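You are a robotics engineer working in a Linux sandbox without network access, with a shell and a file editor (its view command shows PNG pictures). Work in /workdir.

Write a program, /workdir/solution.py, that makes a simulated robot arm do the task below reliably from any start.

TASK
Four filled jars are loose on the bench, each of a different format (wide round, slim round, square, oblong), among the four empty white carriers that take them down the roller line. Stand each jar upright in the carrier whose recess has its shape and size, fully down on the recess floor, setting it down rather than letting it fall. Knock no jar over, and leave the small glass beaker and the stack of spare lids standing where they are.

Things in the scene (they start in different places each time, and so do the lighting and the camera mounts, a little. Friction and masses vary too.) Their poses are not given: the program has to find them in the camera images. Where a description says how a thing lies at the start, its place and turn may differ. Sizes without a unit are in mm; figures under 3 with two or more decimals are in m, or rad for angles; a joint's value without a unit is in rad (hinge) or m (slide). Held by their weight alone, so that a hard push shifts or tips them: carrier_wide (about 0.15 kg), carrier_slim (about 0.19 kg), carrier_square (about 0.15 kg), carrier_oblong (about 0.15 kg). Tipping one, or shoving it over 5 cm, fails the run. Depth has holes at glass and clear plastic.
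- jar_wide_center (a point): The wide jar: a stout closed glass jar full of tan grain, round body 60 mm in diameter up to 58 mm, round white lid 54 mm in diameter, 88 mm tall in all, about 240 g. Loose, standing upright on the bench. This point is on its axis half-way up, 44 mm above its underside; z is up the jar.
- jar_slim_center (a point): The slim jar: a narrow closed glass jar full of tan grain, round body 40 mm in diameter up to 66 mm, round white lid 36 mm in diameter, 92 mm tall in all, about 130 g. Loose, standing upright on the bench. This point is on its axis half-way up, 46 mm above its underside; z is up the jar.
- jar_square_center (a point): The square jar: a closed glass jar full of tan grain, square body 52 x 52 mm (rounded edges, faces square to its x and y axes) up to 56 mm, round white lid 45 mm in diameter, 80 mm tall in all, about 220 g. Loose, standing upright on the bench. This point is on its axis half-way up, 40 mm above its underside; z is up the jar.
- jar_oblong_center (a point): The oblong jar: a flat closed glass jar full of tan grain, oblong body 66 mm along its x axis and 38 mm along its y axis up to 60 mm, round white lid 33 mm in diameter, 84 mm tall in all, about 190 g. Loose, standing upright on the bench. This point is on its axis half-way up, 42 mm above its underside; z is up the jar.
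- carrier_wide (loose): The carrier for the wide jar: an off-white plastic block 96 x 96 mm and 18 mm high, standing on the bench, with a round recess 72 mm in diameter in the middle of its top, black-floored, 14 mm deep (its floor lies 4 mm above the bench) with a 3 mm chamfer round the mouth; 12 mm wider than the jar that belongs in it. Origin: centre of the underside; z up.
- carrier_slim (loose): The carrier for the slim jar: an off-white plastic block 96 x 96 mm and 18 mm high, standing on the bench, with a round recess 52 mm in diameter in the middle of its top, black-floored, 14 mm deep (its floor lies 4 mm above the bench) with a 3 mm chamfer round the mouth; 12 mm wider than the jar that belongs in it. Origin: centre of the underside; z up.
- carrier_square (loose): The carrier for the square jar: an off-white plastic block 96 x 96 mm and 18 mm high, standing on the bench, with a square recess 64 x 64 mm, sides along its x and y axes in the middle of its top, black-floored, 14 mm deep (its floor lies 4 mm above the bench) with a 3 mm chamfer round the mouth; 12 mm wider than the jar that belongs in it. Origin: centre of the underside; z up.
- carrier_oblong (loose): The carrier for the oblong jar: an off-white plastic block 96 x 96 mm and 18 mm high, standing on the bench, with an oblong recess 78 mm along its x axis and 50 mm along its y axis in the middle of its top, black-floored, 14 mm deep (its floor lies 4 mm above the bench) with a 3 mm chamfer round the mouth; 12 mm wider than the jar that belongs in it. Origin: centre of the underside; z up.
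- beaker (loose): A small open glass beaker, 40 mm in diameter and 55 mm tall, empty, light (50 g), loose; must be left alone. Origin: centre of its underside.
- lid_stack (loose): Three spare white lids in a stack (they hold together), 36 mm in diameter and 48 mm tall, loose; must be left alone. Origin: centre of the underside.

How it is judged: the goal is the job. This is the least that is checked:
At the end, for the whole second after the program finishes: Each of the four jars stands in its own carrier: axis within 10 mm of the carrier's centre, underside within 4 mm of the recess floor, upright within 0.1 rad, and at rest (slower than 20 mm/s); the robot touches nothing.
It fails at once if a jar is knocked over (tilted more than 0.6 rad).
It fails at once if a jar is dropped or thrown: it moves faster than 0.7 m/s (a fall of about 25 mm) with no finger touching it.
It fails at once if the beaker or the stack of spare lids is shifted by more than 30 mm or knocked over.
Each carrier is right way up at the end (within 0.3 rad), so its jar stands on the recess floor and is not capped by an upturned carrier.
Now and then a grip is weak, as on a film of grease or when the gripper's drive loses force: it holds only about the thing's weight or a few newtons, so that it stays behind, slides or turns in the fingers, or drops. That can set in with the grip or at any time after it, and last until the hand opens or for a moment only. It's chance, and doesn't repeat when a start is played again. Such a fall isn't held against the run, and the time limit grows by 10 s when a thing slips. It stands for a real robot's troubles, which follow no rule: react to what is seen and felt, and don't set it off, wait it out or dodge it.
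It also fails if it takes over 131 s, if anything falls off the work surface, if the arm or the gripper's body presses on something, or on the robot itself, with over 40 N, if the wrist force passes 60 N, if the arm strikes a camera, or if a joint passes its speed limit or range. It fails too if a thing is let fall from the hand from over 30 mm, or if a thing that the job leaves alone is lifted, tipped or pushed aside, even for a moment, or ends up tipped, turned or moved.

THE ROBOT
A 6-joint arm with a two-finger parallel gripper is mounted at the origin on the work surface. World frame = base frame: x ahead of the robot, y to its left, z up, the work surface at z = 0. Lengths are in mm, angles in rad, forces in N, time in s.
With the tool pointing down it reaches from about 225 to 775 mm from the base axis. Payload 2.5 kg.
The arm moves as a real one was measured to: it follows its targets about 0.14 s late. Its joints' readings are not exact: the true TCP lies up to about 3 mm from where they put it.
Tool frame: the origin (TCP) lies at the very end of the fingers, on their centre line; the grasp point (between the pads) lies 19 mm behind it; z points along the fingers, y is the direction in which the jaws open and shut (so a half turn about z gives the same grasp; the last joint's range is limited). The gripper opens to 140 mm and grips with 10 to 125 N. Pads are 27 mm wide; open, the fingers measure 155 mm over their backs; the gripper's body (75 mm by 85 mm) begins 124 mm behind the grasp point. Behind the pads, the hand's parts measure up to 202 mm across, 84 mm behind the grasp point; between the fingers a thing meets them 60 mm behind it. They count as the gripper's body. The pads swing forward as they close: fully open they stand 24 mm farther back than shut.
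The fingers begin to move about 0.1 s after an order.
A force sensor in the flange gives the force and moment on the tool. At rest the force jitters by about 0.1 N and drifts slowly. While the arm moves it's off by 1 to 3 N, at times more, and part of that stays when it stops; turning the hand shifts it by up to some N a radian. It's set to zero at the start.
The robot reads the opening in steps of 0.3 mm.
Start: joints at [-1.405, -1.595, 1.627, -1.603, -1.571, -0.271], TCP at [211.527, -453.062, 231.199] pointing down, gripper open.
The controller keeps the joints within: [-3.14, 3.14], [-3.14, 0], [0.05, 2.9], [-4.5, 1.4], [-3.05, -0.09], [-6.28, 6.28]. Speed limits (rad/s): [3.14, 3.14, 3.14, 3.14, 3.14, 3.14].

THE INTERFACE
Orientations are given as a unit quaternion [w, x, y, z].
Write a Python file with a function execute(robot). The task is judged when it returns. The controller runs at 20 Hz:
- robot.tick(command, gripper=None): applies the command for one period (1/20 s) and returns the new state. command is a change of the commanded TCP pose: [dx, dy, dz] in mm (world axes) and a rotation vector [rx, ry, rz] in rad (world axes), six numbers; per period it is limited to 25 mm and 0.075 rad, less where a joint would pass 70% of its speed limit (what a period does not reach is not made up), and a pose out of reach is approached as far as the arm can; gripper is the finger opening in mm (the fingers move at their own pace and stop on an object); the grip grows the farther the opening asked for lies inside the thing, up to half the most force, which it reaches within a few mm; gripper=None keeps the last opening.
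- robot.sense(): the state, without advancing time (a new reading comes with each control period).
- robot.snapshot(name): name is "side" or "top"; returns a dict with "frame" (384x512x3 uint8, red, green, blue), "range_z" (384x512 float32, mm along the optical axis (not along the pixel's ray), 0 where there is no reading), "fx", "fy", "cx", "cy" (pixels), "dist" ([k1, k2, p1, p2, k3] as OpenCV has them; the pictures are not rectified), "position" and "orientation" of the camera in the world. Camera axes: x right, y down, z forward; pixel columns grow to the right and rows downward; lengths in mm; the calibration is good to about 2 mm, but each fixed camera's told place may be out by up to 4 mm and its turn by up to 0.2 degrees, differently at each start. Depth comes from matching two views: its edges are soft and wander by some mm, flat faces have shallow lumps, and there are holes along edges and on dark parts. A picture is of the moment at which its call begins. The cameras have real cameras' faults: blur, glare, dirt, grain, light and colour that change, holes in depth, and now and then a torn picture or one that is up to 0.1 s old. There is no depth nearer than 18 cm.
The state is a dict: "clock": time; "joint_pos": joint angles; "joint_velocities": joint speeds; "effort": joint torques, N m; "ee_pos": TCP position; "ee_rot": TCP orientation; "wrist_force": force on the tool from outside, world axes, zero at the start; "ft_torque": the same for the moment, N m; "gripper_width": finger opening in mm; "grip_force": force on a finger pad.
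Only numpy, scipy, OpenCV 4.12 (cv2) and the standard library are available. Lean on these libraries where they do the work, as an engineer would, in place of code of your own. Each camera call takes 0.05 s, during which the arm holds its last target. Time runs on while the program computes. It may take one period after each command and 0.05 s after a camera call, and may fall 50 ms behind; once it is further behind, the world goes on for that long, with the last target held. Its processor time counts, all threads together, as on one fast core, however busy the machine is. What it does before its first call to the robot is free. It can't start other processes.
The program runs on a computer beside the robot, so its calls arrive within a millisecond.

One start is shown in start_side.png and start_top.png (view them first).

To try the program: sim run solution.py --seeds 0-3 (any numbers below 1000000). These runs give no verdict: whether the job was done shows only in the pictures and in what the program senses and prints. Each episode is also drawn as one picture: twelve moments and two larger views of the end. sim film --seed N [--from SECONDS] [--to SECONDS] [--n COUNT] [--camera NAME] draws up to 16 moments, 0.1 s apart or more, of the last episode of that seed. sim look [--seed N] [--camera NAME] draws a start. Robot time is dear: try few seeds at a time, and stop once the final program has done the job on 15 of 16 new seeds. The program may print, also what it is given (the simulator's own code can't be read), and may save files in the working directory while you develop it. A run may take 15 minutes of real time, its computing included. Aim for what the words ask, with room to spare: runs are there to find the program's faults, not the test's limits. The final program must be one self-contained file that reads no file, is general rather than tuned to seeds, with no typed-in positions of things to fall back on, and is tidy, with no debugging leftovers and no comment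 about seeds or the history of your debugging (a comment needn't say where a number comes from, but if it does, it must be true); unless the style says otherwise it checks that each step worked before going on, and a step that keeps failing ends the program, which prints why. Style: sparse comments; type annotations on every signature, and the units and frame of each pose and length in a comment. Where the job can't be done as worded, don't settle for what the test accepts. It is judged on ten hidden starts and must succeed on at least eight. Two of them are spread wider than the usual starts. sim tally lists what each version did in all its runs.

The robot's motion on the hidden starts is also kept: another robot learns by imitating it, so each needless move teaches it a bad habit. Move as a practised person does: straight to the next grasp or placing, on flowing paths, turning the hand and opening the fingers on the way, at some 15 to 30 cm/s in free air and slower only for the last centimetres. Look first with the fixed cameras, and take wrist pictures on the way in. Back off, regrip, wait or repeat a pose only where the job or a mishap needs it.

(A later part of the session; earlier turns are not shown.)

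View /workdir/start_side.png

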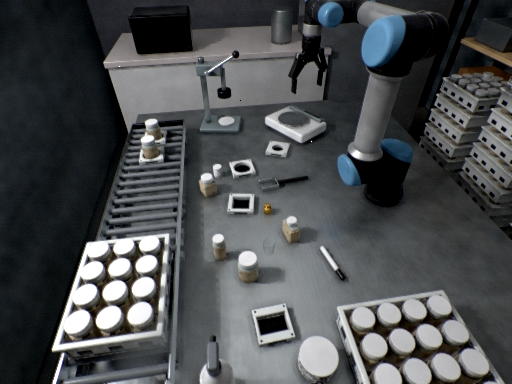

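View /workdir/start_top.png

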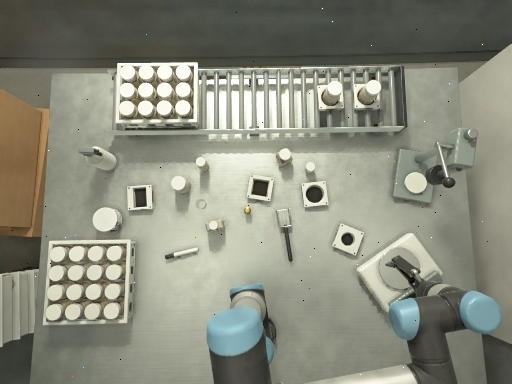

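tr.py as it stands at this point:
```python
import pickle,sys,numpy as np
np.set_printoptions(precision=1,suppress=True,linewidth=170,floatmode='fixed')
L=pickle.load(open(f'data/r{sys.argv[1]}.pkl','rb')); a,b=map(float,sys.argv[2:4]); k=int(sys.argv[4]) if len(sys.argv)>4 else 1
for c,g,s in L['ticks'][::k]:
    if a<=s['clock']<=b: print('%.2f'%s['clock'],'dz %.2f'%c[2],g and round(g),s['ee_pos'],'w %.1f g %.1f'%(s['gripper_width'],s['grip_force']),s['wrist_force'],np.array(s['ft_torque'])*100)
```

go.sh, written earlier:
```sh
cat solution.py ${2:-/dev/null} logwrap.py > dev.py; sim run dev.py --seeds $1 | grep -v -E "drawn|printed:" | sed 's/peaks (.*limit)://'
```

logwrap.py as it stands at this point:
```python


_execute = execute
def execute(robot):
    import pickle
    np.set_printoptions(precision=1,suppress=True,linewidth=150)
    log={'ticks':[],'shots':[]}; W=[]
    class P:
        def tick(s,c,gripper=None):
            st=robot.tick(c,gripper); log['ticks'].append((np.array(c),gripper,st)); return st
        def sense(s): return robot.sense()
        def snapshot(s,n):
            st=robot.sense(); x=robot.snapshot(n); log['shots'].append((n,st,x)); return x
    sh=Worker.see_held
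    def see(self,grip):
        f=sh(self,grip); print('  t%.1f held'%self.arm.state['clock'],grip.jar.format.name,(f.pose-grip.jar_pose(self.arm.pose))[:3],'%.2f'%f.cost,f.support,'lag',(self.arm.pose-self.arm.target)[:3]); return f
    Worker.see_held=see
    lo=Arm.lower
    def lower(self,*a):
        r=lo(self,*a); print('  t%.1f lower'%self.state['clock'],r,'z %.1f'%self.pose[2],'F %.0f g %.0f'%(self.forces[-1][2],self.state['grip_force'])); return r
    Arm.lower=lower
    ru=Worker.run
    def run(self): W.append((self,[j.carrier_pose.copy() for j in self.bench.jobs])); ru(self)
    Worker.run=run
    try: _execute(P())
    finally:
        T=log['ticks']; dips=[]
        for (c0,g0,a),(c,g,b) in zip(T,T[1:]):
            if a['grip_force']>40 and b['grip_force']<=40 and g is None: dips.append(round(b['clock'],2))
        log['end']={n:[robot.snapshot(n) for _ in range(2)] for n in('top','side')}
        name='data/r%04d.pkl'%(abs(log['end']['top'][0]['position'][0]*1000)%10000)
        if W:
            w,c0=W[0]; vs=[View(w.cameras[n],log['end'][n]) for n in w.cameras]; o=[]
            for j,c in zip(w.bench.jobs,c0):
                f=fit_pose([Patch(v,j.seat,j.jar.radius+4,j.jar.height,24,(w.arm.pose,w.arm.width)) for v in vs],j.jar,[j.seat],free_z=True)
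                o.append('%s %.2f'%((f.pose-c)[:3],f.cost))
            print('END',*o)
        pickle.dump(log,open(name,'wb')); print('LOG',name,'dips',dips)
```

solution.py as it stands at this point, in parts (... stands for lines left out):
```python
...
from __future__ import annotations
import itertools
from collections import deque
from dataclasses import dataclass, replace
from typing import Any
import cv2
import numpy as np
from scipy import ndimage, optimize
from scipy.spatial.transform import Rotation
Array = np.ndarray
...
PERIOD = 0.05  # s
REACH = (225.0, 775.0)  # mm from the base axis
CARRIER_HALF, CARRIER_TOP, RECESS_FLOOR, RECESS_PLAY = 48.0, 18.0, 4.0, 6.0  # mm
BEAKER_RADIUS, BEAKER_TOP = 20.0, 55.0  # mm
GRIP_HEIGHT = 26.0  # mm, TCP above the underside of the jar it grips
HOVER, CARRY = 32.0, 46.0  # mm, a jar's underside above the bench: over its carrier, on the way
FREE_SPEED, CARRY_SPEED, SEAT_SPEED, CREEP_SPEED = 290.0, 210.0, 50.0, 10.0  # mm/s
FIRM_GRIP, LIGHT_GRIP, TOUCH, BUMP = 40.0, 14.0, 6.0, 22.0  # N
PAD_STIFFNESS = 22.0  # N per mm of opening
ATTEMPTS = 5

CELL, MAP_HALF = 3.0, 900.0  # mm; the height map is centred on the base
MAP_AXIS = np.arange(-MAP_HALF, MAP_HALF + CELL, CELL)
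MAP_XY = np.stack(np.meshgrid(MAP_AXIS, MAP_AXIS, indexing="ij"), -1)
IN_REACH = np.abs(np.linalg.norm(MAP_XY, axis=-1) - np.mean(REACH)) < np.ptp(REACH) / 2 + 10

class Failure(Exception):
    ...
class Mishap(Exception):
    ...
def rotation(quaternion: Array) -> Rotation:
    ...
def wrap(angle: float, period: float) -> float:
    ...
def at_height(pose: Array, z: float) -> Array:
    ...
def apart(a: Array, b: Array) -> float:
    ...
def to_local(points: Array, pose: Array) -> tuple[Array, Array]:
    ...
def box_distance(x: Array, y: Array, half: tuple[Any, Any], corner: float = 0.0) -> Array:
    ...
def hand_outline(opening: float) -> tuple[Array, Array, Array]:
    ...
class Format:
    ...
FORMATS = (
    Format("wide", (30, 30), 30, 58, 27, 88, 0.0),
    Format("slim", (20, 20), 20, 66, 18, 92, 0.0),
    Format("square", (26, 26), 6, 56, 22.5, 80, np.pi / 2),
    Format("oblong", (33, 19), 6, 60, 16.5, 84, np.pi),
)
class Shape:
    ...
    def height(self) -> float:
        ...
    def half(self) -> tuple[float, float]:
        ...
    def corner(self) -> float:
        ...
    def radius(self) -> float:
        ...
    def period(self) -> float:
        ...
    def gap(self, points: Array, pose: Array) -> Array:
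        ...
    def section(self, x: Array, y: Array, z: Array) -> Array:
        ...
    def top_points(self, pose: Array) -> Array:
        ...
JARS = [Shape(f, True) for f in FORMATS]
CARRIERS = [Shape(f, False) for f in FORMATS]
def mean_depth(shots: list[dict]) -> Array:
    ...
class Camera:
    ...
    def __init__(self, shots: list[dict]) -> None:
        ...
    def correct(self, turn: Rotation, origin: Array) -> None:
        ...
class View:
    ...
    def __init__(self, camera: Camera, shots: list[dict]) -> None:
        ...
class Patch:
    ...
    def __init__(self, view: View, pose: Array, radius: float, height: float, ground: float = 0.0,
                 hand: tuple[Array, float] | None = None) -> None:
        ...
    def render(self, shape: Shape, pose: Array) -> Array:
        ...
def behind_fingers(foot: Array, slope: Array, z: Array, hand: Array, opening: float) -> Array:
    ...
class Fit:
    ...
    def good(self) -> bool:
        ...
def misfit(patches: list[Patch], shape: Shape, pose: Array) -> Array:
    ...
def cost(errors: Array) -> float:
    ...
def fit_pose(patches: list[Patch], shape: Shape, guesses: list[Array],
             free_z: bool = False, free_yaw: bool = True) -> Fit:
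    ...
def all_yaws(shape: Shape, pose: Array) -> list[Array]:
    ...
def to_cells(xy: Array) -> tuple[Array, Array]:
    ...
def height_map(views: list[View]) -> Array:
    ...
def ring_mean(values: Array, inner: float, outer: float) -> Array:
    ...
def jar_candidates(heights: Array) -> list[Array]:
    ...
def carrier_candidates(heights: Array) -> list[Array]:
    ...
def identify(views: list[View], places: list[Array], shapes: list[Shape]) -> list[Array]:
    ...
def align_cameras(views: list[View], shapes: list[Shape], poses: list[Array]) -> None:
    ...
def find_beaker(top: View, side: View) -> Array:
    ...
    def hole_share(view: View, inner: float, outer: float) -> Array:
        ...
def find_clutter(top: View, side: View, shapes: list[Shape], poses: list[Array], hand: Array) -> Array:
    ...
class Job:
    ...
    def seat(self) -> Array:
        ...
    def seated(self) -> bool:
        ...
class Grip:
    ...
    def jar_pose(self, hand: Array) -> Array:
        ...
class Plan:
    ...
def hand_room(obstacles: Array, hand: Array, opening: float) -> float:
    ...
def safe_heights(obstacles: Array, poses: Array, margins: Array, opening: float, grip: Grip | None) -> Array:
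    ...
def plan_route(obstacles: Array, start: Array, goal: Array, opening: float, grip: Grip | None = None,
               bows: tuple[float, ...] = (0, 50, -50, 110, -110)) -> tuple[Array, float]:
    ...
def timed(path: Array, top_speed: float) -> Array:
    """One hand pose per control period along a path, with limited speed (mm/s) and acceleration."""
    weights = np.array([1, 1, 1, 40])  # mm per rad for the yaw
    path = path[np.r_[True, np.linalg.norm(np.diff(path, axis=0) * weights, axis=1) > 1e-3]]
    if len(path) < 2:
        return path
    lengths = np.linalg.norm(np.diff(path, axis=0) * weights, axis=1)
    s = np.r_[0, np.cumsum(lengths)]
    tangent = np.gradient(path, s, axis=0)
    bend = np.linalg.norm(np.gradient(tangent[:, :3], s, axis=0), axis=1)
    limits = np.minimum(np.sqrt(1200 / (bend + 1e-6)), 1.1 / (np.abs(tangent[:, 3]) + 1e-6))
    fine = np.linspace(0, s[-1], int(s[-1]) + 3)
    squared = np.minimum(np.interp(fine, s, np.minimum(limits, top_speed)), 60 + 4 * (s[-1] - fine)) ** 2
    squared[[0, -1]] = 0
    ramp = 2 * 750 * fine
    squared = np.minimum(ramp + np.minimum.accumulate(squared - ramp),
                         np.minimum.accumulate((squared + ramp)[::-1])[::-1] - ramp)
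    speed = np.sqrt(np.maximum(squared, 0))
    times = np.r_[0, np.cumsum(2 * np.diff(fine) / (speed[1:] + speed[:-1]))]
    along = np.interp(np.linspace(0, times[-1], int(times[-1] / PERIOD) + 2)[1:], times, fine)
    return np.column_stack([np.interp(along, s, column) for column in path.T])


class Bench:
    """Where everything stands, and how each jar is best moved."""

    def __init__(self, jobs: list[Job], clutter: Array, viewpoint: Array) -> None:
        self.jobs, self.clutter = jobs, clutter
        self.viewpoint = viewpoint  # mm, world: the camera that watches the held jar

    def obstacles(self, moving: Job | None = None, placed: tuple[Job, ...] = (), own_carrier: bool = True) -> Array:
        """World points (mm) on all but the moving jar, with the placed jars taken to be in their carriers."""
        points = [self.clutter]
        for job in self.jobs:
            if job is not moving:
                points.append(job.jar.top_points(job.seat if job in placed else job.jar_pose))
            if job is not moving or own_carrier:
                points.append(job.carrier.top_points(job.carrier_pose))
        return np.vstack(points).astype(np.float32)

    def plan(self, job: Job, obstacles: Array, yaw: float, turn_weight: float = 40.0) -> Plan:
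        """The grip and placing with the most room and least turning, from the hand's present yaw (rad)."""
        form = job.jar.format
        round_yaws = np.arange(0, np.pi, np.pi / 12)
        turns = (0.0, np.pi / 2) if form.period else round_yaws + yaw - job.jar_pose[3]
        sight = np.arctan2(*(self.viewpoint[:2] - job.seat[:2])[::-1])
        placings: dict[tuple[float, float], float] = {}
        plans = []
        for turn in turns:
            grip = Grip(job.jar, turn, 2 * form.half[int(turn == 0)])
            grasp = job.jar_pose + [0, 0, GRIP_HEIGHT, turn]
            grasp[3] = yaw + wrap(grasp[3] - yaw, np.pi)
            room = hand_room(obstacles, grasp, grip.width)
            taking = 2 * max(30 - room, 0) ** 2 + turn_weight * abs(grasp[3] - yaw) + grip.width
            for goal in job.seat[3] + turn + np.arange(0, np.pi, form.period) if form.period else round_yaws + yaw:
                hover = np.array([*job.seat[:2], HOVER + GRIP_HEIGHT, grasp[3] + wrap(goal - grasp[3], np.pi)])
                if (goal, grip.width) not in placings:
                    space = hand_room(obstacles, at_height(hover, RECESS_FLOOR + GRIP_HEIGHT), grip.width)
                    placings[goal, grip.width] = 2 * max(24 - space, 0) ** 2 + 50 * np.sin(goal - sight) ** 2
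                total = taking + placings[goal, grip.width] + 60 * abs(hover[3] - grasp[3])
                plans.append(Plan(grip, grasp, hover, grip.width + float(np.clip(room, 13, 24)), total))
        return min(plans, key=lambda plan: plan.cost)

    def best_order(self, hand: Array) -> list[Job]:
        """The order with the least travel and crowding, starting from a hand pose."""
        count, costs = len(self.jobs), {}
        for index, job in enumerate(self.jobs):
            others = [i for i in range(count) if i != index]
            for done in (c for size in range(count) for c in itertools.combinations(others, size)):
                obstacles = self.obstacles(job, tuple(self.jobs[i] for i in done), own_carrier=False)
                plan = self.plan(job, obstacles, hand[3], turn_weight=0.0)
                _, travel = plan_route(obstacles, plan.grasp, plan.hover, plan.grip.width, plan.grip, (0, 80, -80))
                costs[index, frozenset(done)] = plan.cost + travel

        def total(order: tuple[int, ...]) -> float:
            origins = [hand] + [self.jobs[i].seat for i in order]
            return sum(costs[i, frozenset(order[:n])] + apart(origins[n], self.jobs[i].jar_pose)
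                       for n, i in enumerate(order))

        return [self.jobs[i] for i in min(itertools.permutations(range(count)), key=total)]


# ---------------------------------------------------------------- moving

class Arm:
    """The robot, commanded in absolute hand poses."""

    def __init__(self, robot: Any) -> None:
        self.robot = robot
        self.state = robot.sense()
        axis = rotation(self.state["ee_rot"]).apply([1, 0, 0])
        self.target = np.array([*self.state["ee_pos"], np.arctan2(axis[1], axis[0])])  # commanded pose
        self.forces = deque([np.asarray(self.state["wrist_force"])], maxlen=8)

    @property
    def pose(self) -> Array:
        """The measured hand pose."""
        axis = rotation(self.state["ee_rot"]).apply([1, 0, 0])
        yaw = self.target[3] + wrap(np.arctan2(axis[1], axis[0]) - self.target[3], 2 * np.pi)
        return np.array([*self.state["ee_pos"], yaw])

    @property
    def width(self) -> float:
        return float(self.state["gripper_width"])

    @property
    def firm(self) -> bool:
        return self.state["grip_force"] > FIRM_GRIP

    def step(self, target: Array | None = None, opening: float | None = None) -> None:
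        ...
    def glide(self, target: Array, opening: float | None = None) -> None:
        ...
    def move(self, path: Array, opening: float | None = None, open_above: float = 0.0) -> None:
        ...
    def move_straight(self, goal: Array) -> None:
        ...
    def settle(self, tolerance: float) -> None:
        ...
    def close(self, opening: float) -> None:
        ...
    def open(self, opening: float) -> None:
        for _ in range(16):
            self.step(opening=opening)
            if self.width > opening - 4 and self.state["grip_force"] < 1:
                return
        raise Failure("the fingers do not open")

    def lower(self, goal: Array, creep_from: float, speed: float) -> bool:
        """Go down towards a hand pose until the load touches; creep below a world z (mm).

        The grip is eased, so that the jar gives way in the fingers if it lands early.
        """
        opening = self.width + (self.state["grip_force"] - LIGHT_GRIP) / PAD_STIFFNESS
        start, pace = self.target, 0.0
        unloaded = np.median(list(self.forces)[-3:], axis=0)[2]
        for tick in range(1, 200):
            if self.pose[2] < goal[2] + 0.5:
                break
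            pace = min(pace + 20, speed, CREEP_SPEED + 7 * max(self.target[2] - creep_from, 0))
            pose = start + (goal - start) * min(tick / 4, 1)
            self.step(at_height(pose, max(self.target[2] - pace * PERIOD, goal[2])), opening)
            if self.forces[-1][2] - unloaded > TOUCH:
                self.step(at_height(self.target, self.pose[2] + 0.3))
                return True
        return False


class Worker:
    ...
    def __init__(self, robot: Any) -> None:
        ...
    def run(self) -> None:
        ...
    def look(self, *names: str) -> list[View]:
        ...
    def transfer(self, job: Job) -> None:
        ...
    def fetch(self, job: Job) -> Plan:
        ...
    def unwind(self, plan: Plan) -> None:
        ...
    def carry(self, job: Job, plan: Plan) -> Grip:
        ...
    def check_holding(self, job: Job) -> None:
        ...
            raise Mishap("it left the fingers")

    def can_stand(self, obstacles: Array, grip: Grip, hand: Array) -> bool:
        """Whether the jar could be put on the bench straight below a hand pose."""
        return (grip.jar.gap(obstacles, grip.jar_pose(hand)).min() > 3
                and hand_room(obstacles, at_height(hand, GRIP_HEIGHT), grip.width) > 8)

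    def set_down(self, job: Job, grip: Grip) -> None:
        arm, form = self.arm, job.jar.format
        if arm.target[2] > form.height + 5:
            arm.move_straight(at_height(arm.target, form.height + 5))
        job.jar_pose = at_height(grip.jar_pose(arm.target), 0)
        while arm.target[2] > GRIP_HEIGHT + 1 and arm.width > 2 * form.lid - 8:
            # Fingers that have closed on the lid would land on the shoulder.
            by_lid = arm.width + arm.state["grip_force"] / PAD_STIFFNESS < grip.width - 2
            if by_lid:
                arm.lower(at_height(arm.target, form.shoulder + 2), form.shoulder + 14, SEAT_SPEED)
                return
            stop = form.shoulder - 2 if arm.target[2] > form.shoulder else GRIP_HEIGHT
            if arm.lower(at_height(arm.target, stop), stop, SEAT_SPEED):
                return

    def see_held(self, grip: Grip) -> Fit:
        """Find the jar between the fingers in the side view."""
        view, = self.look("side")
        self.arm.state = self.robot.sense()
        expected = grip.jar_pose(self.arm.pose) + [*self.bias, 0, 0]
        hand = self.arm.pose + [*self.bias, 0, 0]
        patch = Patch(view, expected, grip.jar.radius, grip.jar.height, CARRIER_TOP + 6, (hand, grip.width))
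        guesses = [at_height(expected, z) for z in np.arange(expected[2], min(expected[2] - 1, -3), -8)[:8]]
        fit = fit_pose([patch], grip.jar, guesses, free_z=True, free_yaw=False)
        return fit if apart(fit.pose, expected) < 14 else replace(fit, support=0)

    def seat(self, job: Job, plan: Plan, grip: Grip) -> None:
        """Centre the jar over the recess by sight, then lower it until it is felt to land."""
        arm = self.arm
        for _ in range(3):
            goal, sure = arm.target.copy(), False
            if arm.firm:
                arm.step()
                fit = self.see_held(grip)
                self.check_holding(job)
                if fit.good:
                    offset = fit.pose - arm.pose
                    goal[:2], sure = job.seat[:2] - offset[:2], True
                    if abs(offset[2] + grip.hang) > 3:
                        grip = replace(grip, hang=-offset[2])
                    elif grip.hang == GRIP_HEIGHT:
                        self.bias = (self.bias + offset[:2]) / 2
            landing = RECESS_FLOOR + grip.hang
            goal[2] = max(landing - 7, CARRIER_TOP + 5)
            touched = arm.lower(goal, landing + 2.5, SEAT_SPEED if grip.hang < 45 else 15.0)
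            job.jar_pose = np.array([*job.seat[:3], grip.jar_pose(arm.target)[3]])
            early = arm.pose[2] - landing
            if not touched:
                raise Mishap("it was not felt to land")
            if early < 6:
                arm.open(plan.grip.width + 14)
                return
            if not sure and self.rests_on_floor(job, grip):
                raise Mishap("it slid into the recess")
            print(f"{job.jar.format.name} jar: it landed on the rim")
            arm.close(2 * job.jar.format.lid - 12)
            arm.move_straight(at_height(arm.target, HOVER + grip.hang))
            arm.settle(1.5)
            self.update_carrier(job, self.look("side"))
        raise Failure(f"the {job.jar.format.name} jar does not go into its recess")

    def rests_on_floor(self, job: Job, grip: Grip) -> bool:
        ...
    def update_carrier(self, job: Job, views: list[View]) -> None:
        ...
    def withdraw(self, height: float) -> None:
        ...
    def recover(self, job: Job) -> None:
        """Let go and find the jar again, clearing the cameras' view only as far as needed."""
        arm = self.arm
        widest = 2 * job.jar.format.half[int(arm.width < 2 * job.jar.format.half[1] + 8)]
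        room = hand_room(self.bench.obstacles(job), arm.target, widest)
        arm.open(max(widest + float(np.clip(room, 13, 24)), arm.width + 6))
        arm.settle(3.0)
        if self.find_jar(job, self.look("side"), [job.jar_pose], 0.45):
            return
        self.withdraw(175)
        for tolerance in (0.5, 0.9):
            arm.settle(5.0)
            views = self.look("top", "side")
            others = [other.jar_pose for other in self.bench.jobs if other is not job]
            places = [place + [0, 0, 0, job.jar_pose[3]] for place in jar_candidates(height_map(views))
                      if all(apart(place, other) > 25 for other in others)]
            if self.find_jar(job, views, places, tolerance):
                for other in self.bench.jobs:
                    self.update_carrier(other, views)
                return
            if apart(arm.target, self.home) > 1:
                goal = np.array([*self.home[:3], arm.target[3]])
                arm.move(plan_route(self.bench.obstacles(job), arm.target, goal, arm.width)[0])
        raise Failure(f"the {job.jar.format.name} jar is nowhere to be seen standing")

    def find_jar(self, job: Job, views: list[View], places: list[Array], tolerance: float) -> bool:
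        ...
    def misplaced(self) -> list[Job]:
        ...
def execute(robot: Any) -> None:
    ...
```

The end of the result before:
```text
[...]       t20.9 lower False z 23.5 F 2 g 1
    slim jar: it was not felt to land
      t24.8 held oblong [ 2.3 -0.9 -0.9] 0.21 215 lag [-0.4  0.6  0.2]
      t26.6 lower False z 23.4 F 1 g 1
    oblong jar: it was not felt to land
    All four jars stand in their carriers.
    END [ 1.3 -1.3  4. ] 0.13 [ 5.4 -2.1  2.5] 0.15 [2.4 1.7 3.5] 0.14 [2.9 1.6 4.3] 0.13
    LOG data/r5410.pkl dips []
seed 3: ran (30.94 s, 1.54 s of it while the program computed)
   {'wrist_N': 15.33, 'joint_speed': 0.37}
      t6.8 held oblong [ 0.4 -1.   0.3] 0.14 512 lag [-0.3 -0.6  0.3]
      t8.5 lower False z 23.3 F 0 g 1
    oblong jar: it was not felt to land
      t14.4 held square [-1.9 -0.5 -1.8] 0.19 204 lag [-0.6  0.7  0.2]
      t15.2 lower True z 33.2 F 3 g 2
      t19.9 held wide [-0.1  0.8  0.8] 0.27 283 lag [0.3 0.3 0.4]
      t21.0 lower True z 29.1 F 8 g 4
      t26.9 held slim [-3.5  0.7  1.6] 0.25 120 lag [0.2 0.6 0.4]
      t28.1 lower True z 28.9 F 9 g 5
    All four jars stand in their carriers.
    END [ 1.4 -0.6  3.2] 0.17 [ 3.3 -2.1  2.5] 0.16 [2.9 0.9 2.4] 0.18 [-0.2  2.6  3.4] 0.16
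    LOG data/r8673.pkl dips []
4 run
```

```bash
cd /workdir; python3 - <<'E'
import pickle,glob,numpy as np
for f in sorted(glob.glob('data/r*.pkl')):
    T=pickle.load(open(f,'rb'))['ticks']; o=[]
    for i in range(6,len(T)):
        g=T[i][1]
        if g and all(T[i-k][1]==g for k in range(5)) and T[i-5][1]!=g and 0<T[i][2]['grip_force']<40:
            n=min((38,40,52,60,66),key=lambda n:abs(n-g)); o.append('%d:%.2f->%.0fN (w%.1f F%.0f)'%(n,n-g,T[i][2]['grip_force'],n-T[i-5][2]['gripper_width'],T[i-5][2]['grip_force']))
    print(f,*o)
E
python3 tr.py 5734 9.5 12.3
```

```text
data/r0767.pkl 52:-0.19->0N (w2.0 F63) 66:-0.24->0N (w2.0 F63) 66:0.81->15N (w3.1 F64) 60:0.53->11N (w2.8 F63) 40:0.04->3N (w2.2 F61)
data/r5410.pkl 52:-0.19->0N (w2.0 F63) 60:0.27->9N (w2.5 F63) 66:-0.30->0N (w2.0 F65)
data/r5734.pkl 60:0.54->12N (w2.8 F63) 66:0.35->9N (w0.9 F27) 66:-0.25->0N (w2.0 F64) 40:0.04->5N (w2.2 F61) 52:-0.16->13N (w2.0 F63)
data/r8673.pkl 66:-0.23->2N (w2.0 F63) 52:-0.14->1N (w2.0 F62) 60:0.78->4N (w3.0 F63) 40:0.31->4N (w2.5 F61)
9.54 dz 0.00 21 [417.5 226.5  29.7] w 89.9 g 0.0 [ 1.8  4.9 -0.2] [ 0.3 -2.1  9.6]
9.59 dz 0.00 21 [417.6 226.5  27.9] w 89.9 g 0.0 [1.9 4.7 0.5] [ 2.7 -4.1  9.4]
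9.64 dz 0.00 21 [417.6 226.5  26.9] w 80.2 g 0.0 [2.0 3.9 0.2] [ 1.4 -2.9  6.8]
9.69 dz 0.00 21 [417.6 226.5  26.4] w 67.8 g 3.2 [1.0 5.0 6.5] [-114.6   51.6    8.9]
9.74 dz 0.00 21 [418.2 226.6  26.7] w 64.0 g 64.5 [1.2 3.4 9.1] [-14.4  31.4   8.0]
9.79 dz 0.00 21 [418.2 226.6  26.7] w 64.0 g 65.0 [-1.0  3.4 13.3] [-27.4  88.0   6.2]
9.84 dz 0.96 None [418.2 226.6  26.7] w 64.0 g 64.9 [-0.8  3.6 12.3] [-25.5  76.2   6.3]
9.89 dz 2.77 None [418.1 226.6  26.8] w 64.0 g 64.0 [2.5 4.4 0.7] [  8.1 -24.2   7.2]
9.94 dz 4.61 None [417.6 226.5  27.3] w 64.0 g 63.8 [ 1.1  4.1 -3.3] [2.4 1.2 8.8]
9.99 dz 6.14 None [417.3 226.3  29.4] w 65.1 g 31.6 [ 1.6  4.3 -4.3] [ 8.9 -2.4  7.8]
10.04 dz 0.00 None [417.0 225.7  33.0] w 65.1 g 27.4 [ 3.1  3.4 -1.6] [0.6 0.9 9.8]
10.09 dz 0.00 None [417.0 225.1  36.5] w 65.1 g 26.9 [ 2.8  4.0 -1.7] [-0.3 -1.0  6.4]
10.14 dz 0.00 None [416.9 224.7  38.5] w 65.1 g 26.8 [ 2.7  3.3 -1.1] [ 0.8 -0.9  8.8]
10.19 dz -1.00 66 [416.8 224.4  39.5] w 65.1 g 26.8 [ 2.9  4.5 -1.6] [ 1.3 -1.5  8.2]
10.24 dz -2.00 66 [416.7 224.3  39.7] w 65.1 g 26.8 [ 2.7  3.9 -2.0] [ 2.2 -0.9  6.6]
10.29 dz -2.50 66 [416.7 224.3  39.1] w 65.6 g 14.3 [ 3.2  3.5 -1.8] [ 0.1 -1.7 10.2]
10.34 dz -2.50 66 [416.6 224.3  37.7] w 65.6 g 8.9 [ 2.8  3.5 -1.7] [ 1.0 -1.9  6.7]
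10.39 dz -2.50 66 [416.6 224.2  35.8] w 65.6 g 8.8 [ 2.1  3.8 -1.8] [ 0.8 -4.2  6.5]
10.44 dz -1.90 66 [416.5 224.2  33.5] w 65.6 g 8.8 [ 2.3  4.1 -0.6] [-0.2 -3.7 10.2]
10.49 dz -1.23 66 [416.5 224.2  31.3] w 65.6 g 8.8 [ 2.6  4.3 -1.6] [ 1.3 -4.8  8.2]
10.54 dz -0.80 66 [416.5 224.2  29.4] w 65.6 g 8.8 [ 1.5  3.9 -3.0] [ 1.0 -0.4  5.3]
10.59 dz -0.06 66 [416.4 224.2  27.8] w 65.6 g 8.8 [ 2.4  4.0 -2.6] [ 0.7 -2.6  9.1]
10.64 dz 0.00 66 [416.4 224.2  26.8] w 65.6 g 8.8 [ 2.2  3.5 -2.5] [ 0.2 -2.2  6.9]
10.69 dz 0.00 66 [416.6 224.2  26.5] w 65.6 g 9.5 [-0.0  3.5  7.3] [-28.9  64.6   3.6]
10.74 dz 0.77 None [416.8 224.2  26.5] w 65.6 g 9.4 [0.8 3.4 7.4] [-34.5  58.8   1.7]
10.79 dz 0.00 90 [416.8 224.2  26.5] w 65.6 g 8.9 [2.5 3.5 1.5] [-13.1  -6.0   7.4]
10.84 dz 0.00 90 [416.7 224.2  26.6] w 65.6 g 8.7 [ 2.5  3.8 -1.0] [-0.9 -9.3  8.3]
10.89 dz 0.00 90 [416.6 224.2  26.6] w 75.6 g 0.0 [2.5 4.1 0.3] [ 0.0 -1.8  7.6]
10.94 dz 0.00 90 [416.7 224.2  26.7] w 87.8 g 0.0 [2.4 4.0 0.6] [ 0.7 -2.5  7.7]
11.09 dz 0.96 None [416.6 224.2  26.8] w 89.9 g 0.0 [ 2.5  3.7 -0.1] [ 2.1 -3.1  6.8]
11.14 dz 2.78 None [416.6 224.2  27.0] w 89.9 g 0.0 [ 2.7  3.9 -0.7] [ 1.8 -0.7  5.7]
11.19 dz 4.66 None [416.5 224.2  28.0] w 89.9 g 0.0 [ 2.0  4.1 -0.1] [ 0.7 -2.5  7.8]
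11.24 dz 6.53 None [416.4 224.2  30.3] w 89.9 g 0.0 [ 1.7  4.3 -1.4] [1.6 1.0 5.9]
11.29 dz 8.40 None [416.4 224.2  34.1] w 89.9 g 0.0 [ 2.0  3.8 -1.5] [1.2 0.9 6.7]
11.34 dz 10.26 None [416.4 224.2  39.7] w 89.9 g 0.0 [ 1.7  5.7 -1.2] [2.5 0.9 9.6]
11.39 dz 12.13 None [416.5 224.2  47.1] w 89.9 g 0.0 [ 2.7  3.3 -2.3] [-1.9 -1.8  6.6]
11.44 dz 13.94 None [416.6 224.2  56.3] w 89.9 g 0.0 [ 1.5  2.5 -2.2] [ 0.8 -1.0  7.5]
11.49 dz 14.47 None [416.7 224.2  67.3] w 89.9 g 0.0 [ 2.3  3.5 -2.2] [ 2.2 -2.3  6.4]
11.54 dz 14.36 None [416.9 224.3  79.9] w 89.9 g 0.0 [ 0.2  3.8 -0.7] [1.5 2.2 7.9]
11.59 dz 12.90 None [417.1 224.3  93.4] w 89.9 g 0.0 [-0.0  4.2 -0.4] [ 0.4 -0.2  8.2]
11.64 dz 11.04 None [417.2 224.3 107.0] w 89.9 g 0.0 [1.8 2.7 0.4] [ 0.2 -1.8  8.0]
11.69 dz 9.19 None [417.3 224.4 120.0] w 89.9 g 0.0 [ 1.2  3.9 -1.0] [ 3.9 -0.7  7.2]
11.74 dz 7.52 None [417.3 224.4 131.6] w 89.9 g 0.0 [2.7 3.3 1.1] [ 2.2 -0.3  8.6]
11.79 dz 6.17 None [417.3 224.4 141.7] w 89.9 g 0.0 [2.5 4.4 0.8] [-0.3 -2.4  6.8]
11.84 dz 5.05 None [417.2 224.3 150.2] w 89.9 g 0.0 [1.7 2.7 1.8] [ 1.5 -0.2  7.7]
11.89 dz 4.13 None [417.1 224.3 157.3] w 89.9 g 0.0 [2.1 5.1 1.2] [ 1.4 -0.7  9.5]
11.94 dz 2.78 None [417.0 224.3 163.2] w 89.9 g 0.0 [2.4 3.1 0.8] [ 2.0 -1.7  6.0]
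11.99 dz 0.96 None [416.9 224.3 167.8] w 89.9 g 0.0 [ 2.7  2.9 -0.1] [3.5 0.3 6.7]
12.04 dz 0.00 None [416.9 224.3 171.2] w 89.9 g 0.0 [2.8 3.6 0.5] [ 1.2 -1.1  7.8]
12.29 dz -0.91 90 [416.7 224.2 174.9] w 89.9 g 0.0 [2.2 4.2 0.1] [ 1.1 -1.8  6.1]
```

```bash
cd /workdir; cat > replay.py <<'E'
import pickle,sys,solution
from solution import *
np.set_printoptions(precision=1,suppress=True,linewidth=150)
def load(r):
    L=pickle.load(open(f'data/r{r}.pkl','rb'))
    class F:
        k=0
        def sense(s): return L['shots'][0][1]
        def snapshot(s,n): s.k+=1; return L['shots'][s.k-1][2]
    return L,Worker(F())
def crop(L,w,i,p,name='crop'):
    n,st,x=L['shots'][i]; v=View(w.cameras[n],[x,L['shots'][i+1][2]])
    pr=cv2.projectPoints(((np.array([p[0],p[1],50])-x['position'])@rotation(x['orientation']).as_matrix())[None],np.zeros(3),np.zeros(3),np.array([[x['fx'],0,x['cx']],[0,x['fy'],x['cy']],[0,0,1]]),x['dist'])[0].ravel().astype(int)
    s=np.s_[pr[1]-45:pr[1]+45,pr[0]-45:pr[0]+45]
    c=cv2.applyColorMap(np.clip((np.nan_to_num(v.z)+10)/160*255,0,255).astype(np.uint8),cv2.COLORMAP_TURBO); c[np.isnan(v.z)]=0
    cv2.imwrite(f'pics/{name}.png',cv2.resize(np.hstack([x['frame'][...,::-1][s],c[s]]),None,fx=6,fy=6,interpolation=0)); return v
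E
python3 - <<'E'
from replay import *
L,w=load('5734'); print([(i,n,round(s['clock'],2)) for i,(n,s,x) in enumerate(L['shots'])])
job=w.bench.jobs[3]; v=crop(L,w,10,job.jar_pose); w.arm.state=L['shots'][10][1]
fp=solution.fit_pose
def f(*a,**k): r=fp(*a,**k); print(r,[len(p.z) for p in a[0]]); return r
solution.fit_pose=f
print(job.jar_pose,w.arm.pose); w.find_jar(job,[v],[job.jar_pose],.45)
E
```

View /workdir/pics/crop.png

```text
[(0, 'top', 0.0), (1, 'top', 0.05), (2, 'top', 0.1), (3, 'top', 0.15), (4, 'side', 0.2), (5, 'side', 0.25), (6, 'side', 0.3), (7, 'side', 0.35), (8, 'side', 5.94), (9, 'side', 5.99), (10, 'side', 10.94), (11, 'side', 10.99), (12, 'top', 12.04), (13, 'top', 12.09), (14, 'side', 12.14), (15, 'side', 12.19), (16, 'side', 16.74), (17, 'side', 16.79), (18, 'side', 18.94), (19, 'side', 18.99), (20, 'side', 25.04), (21, 'side', 25.09), (22, 'side', 32.39), (23, 'side', 32.44), (24, 'top', 34.39), (25, 'top', 34.44), (26, 'side', 34.49), (27, 'side', 34.54)]
[417.7 226.5   0.    1.4] [416.7 224.2  26.7  -0.2]
Fit(pose=array([417.6, 225. ,   0. ,   1.4]), cost=0.2961559320695567, support=13) [456]
```

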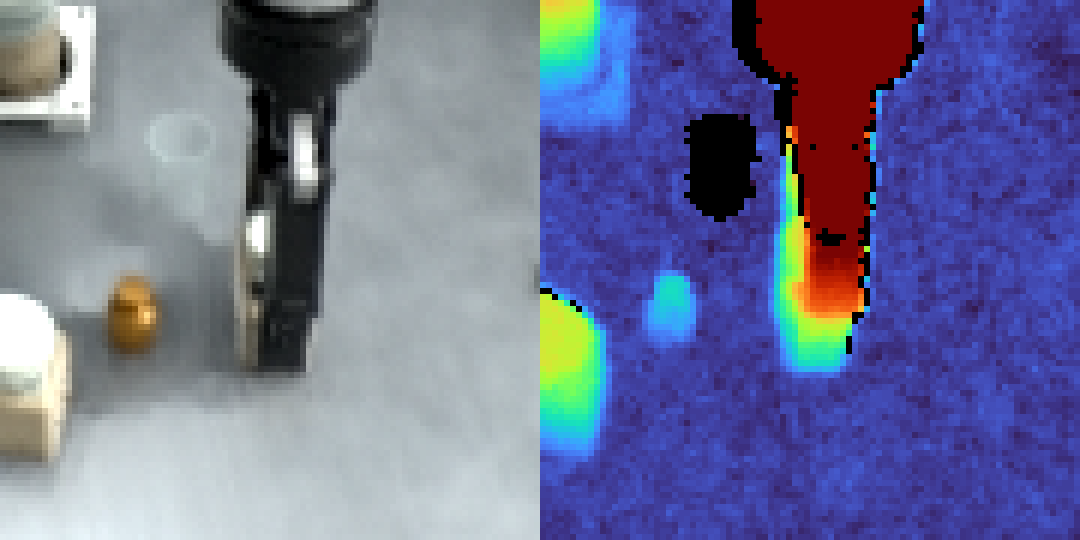

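```bash
cd /workdir; cat > ed.py <<'E'
s=open('solution.py').read()
def rep(a,b):
    global s
    assert s.count(a)==1,(a,s.count(a)); s=s.replace(a,b)
def between(a,b,new):
    global s
    i=s.index(a); j=s.index(b,i); s=s[:i]+new+s[j:]
def save(): open('solution.py','w').write(s)
E
python3 - <<'E'
from ed import *
rep('''FIRM_GRIP, LIGHT_GRIP, TOUCH, BUMP = 40.0, 14.0, 6.0, 22.0  # N
PAD_STIFFNESS = 22.0  # N per mm of opening
''','''FIRM_GRIP, TOUCH, BUMP = 52.0, 6.0, 22.0  # N
PAD_STIFFNESS = 25.0  # N per mm of opening
LIGHT_SQUEEZE = 0.9  # mm ordered inside a jar, for a grip of about 16 N
''')
rep('''    @property
    def firm(self)''','''    @property
    def span(self) -> float:
        """Size (mm) of what is between the pads, allowing for their give."""
        return self.width + self.state["grip_force"] / PAD_STIFFNESS

    @property
    def firm(self)''')
rep('''    def lower(self, goal: Array, creep_from: float, speed: float) -> bool:''','''    def lower(self, grip: Grip, goal: Array, creep_from: float, speed: float) -> bool:''')
rep('''        opening = self.width + (self.state["grip_force"] - LIGHT_GRIP) / PAD_STIFFNESS
''','''        size = min(grip.width, 2 * grip.jar.format.lid, key=lambda size: abs(size - self.span))
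        opening = float(np.clip(size - LIGHT_SQUEEZE, self.span - 1.6, self.span - 0.2))
''')
between('    def set_down','    def see_held','''    def set_down(self, job: Job, grip: Grip) -> None:
        """Stand the jar on the bench below, however far it has slid."""
        arm, form = self.arm, job.jar.format
        if arm.target[2] > form.height + 5:
            arm.move_straight(at_height(arm.target, form.height + 5))
        job.jar_pose = at_height(grip.jar_pose(arm.target), 0)
        self.check_holding(job)
        # Fingers that have closed on the lid must not run into the shoulder.
        if arm.target[2] > form.shoulder + 3:
            if arm.lower(grip, at_height(arm.target, form.shoulder + 2), form.shoulder + 6, SEAT_SPEED):
                return
        if arm.span > grip.width - 2:
            arm.lower(grip, at_height(arm.target, GRIP_HEIGHT - 1), GRIP_HEIGHT + 1, SEAT_SPEED)

''')
rep("arm.lower(goal, landing + 2.5","arm.lower(grip, goal, landing + 2.5")
rep('''            goal, sure = arm.target.copy(), False
''','''            goal = arm.target.copy()
''')
rep("goal[:2], sure = job.seat[:2] - offset[:2], True","goal[:2] = job.seat[:2] - offset[:2]")
rep("if not sure and self.rests_on_floor","if self.rests_on_floor")
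rep('''        widest = 2 * job.jar.format.half[int(arm.width < 2 * job.jar.format.half[1] + 8)]
''','''        widest = 2 * job.jar.format.half[int(arm.width < 2 * job.jar.format.half[1] + 8)]
        felt = abs(arm.span - widest) < 1.5 and arm.pose[2] < GRIP_HEIGHT + 15
''')
rep('''[job.jar_pose], 0.45):
''','''[job.jar_pose], 0.45) or felt:
''')
save()
E
sed -i "s/>40 and b\['grip_force'\]<=40/>52 and b['grip_force']<=52/" logwrap.py; rm data/r*; sh go.sh 4-11
```

```text
seed 4: ran (28.02 s, 1.52 s of it while the program computed)
   {'wrist_N': 31.68, 'joint_speed': 0.27}
      t5.8 held square [-1.6 -1.8  2.9] 0.16 210 lag [ 0.  -0.4  0.5]
      t6.9 lower True z 29.9 F 25 g 23
      t12.6 held slim [-2.9  0.6  3.7] 0.16 195 lag [-0.1 -0.1  0.8]
      t13.5 lower True z 29.0 F 32 g 16
      t17.6 held oblong [0.1 0.9 0.8] 0.14 391 lag [-0.4  0.4  0.2]
      t18.6 lower True z 30.3 F 11 g 24
      t24.4 held wide [-0.5 -2.3 -2.5] 0.16 232 lag [-0.2  0.5  0.3]
      t25.3 lower True z 31.2 F 9 g 8
    All four jars stand in their carriers.
    END [0.2 0.8 2.1] 0.18 [ 2.6 -0.4  3.6] 0.13 [0.8 1.3 4.2] 0.16 [ 1.  -1.6  3.1] 0.14
    LOG data/r6380.pkl dips []
seed 5: ran (29.38 s, 1.63 s of it while the program computed)
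   {'wrist_N': 19.62, 'joint_speed': 0.37}
      t7.4 held wide [-0.9 -0.1  1.7] 0.15 387 lag [-0.2 -0.3  0.5]
      t8.4 lower True z 30.5 F 18 g 13
      t12.8 held square [-1.2 -1.5  2.1] 0.12 275 lag [ 0.1 -0.5  0.4]
      t13.9 lower True z 29.3 F 23 g 27
      t19.1 held oblong [-0.7 -3.3 -0.1] 0.11 111 lag [-0.4  0.2  0.5]
      t20.1 lower True z 30.6 F 17 g 25
      t25.6 held slim [ 1.5  0.5 -1.5] 0.13 117 lag [-0.6  0.5  0.3]
      t26.6 lower True z 31.1 F 14 g 15
    All four jars stand in their carriers.
    END [0.5 0.  4.5] 0.16 [-0.9 -4.7  2.2] 0.14 [0.4 2.  1.5] 0.14 [0.5 0.5 3.3] 0.10
    LOG data/r4649.pkl dips []
seed 6: ran (27.82 s, 1.47 s of it while the program computed)
   {'wrist_N': 29.02, 'joint_speed': 0.44}
      t7.2 held oblong [ 1.2 -0.4  0.3] 0.10 128 lag [-0.4 -0.5  0.2]
      t8.1 lower True z 30.7 F 9 g 27
      t12.9 held square [1.6 4.7 1.6] 0.14 148 lag [-0.5  0.6  0.4]
      t14.0 lower True z 29.6 F 32 g 24
      t18.5 held slim [ 3.9  1.9 -2. ] 0.25 86 lag [0.1 0.6 0.3]
      t19.5 lower True z 31.1 F 13 g 19
      t24.1 held wide [-0.3  0.2  0.2] 0.32 285 lag [-0.6 -0.4  0.2]
      t25.0 lower True z 30.7 F 12 g 12
    All four jars stand in their carriers.
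    END [-3.   1.6  5.3] 0.15 [-5.4 -1.5  3.5] 0.21 [-0.2 -3.   1.6] 0.15 [0.3 1.9 2.4] 0.12
    LOG data/r2700.pkl dips []
seed 7: ran (28.29 s, 1.54 s of it while the program computed)
   {'wrist_N': 19.59, 'joint_speed': 0.45}
      t5.5 held slim [-5.3  2.5  1.9] 0.17 131 lag [-0.7  0.2  0.2]
      t6.4 lower True z 31.1 F 13 g 15
      t11.9 held wide [-2.7 -1.7  2.1] 0.29 257 lag [-0.1  0.2  0.6]
      t13.0 lower True z 29.2 F 16 g 10
      t17.4 held oblong [-1.4 -0.6 -0.6] 0.06 85 lag [-0.2 -0.5  0.4]
      t18.4 lower True z 30.6 F 22 g 25
      t24.5 held square [-0.5 -2.8  1.4] 0.17 216 lag [-0.2  0.3  0.6]
      t25.6 lower True z 29.8 F 16 g 23
    All four jars stand in their carriers.
    END [3.  1.  4.4] 0.16 [ 5.  -2.4  5.5] 0.16 [ 0.9 -1.3  1.5] 0.14 [0.2 1.5 2.9] 0.14
    LOG data/r3033.pkl dips []
seed 8: ran (28.42 s, 1.43 s of it while the program computed)
   {'wrist_N': 18.03, 'joint_speed': 0.51}
      t6.1 held square [-0.4 -3.3  0.6] 0.13 287 lag [-0.7 -0.3  0.2]
      t7.0 lower True z 30.9 F 14 g 22
      t11.2 held oblong [ 0.8 -4.5 -1.6] 0.10 100 lag [-0.8 -0.2  0.3]
      t12.1 lower True z 30.9 F 16 g 24
      t18.5 held wide [ 3.7 -2.1  1.3] 0.16 444 lag [-0.2 -0.7  0.3]
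      t19.6 lower True z 29.2 F 15 g 9
      t24.6 held slim [ 3.8 -0.3  1.5] 0.18 143 lag [0.  0.5 0.5]
      t25.7 lower True z 29.3 F 21 g 22
    All four jars stand in their carriers.
    END [-1.5  1.9  3.2] 0.14 [-2.   0.9  4.6] 0.20 [1.  1.8 2.2] 0.15 [1.  2.4 3.7] 0.14
    LOG data/r6693.pkl dips []
seed 9: ran (27.57 s, 1.52 s of it while the program computed)
   {'wrist_N': 14.26, 'joint_speed': 0.4}
      t5.9 held oblong [-1.3 -5.2 -1.1] 0.14 93 lag [-0.5 -0.3  0.3]
      t6.9 lower True z 30.4 F 11 g 25
      t11.2 held wide [ 1.  -2.4  2.6] 0.07 62 lag [-0.3 -0.5  0.3]
      t12.2 lower True z 30.3 F 10 g 14
      t16.4 held square [ 1.8 -2.4  0. ] 0.23 345 lag [-0.  -0.5  0.4]
      t17.4 lower True z 30.3 F 16 g 22
      t23.9 held slim [2.5 3.  0.9] 0.30 288 lag [-0.3 -0.2  0.6]
      t24.8 lower True z 30.9 F 11 g 13
    All four jars stand in their carriers.
    END [-1.9  2.   3.7] 0.12 [ 1.7 -0.5  4.2] 0.13 [1.7 1.7 3. ] 0.09 [2.  1.8 3.2] 0.16
    LOG data/r3796.pkl dips []
seed 10: ran (30.33 s, 1.48 s of it while the program computed)
   {'wrist_N': 25.12, 'joint_speed': 0.24}
      t6.9 held slim [-1.2 -0.2 -0.1] 0.21 170 lag [-0.4 -0.   0.6]
      t7.8 lower True z 30.9 F 12 g 21
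      t14.1 held wide [-0.  -0.9 -0.1] 0.22 384 lag [-0.6 -0.6  0.3]
      t15.2 lower True z 29.9 F 18 g 17
      t20.5 held square [-1.5 -0.7  0.6] 0.15 227 lag [-0.3  0.6  0.4]
      t21.6 lower True z 30.1 F 28 g 23
      t26.7 held oblong [ 2.6  0.4 -0.3] 0.12 445 lag [-0.4 -0.2  0.4]
      t27.6 lower True z 30.9 F 11 g 30
    All four jars stand in their carriers.
    END [1.9 1.4 3.4] 0.15 [1.8 1.7 3.7] 0.10 [2.5 0.2 2.4] 0.18 [-0.5  0.8  3.2] 0.11
    LOG data/r1351.pkl dips []
seed 11: ran (31.67 s, 1.62 s of it while the program computed)
   {'wrist_N': 17.25, 'joint_speed': 0.2}
      t8.1 held square [-0.8  0.6  0.1] 0.16 396 lag [-0.3 -0.2  0.5]
      t9.0 lower True z 30.8 F 11 g 27
      t15.4 held oblong [ 0.8 -1.8 -0.1] 0.14 473 lag [-0.4 -0.7  0.3]
      t16.4 lower True z 30.5 F 16 g 24
      t23.4 held slim [ 1.1 -3.5  1.9] 0.19 198 lag [-0.1 -0.5  0.4]
      t24.5 lower True z 29.5 F 20 g 18
      t28.0 held wide [ 2.5 -2.8  1.3] 0.24 448 lag [ 0.  -0.4  0.4]
      t29.0 lower True z 30.9 F 13 g 7
    All four jars stand in their carriers.
    END [-1.   1.9  4.1] 0.13 [2.8 2.9 4.5] 0.15 [1.1 1.6 2.9] 0.16 [0.3 2.1 2.8] 0.13
    LOG data/r2748.pkl dips []
8 run
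```

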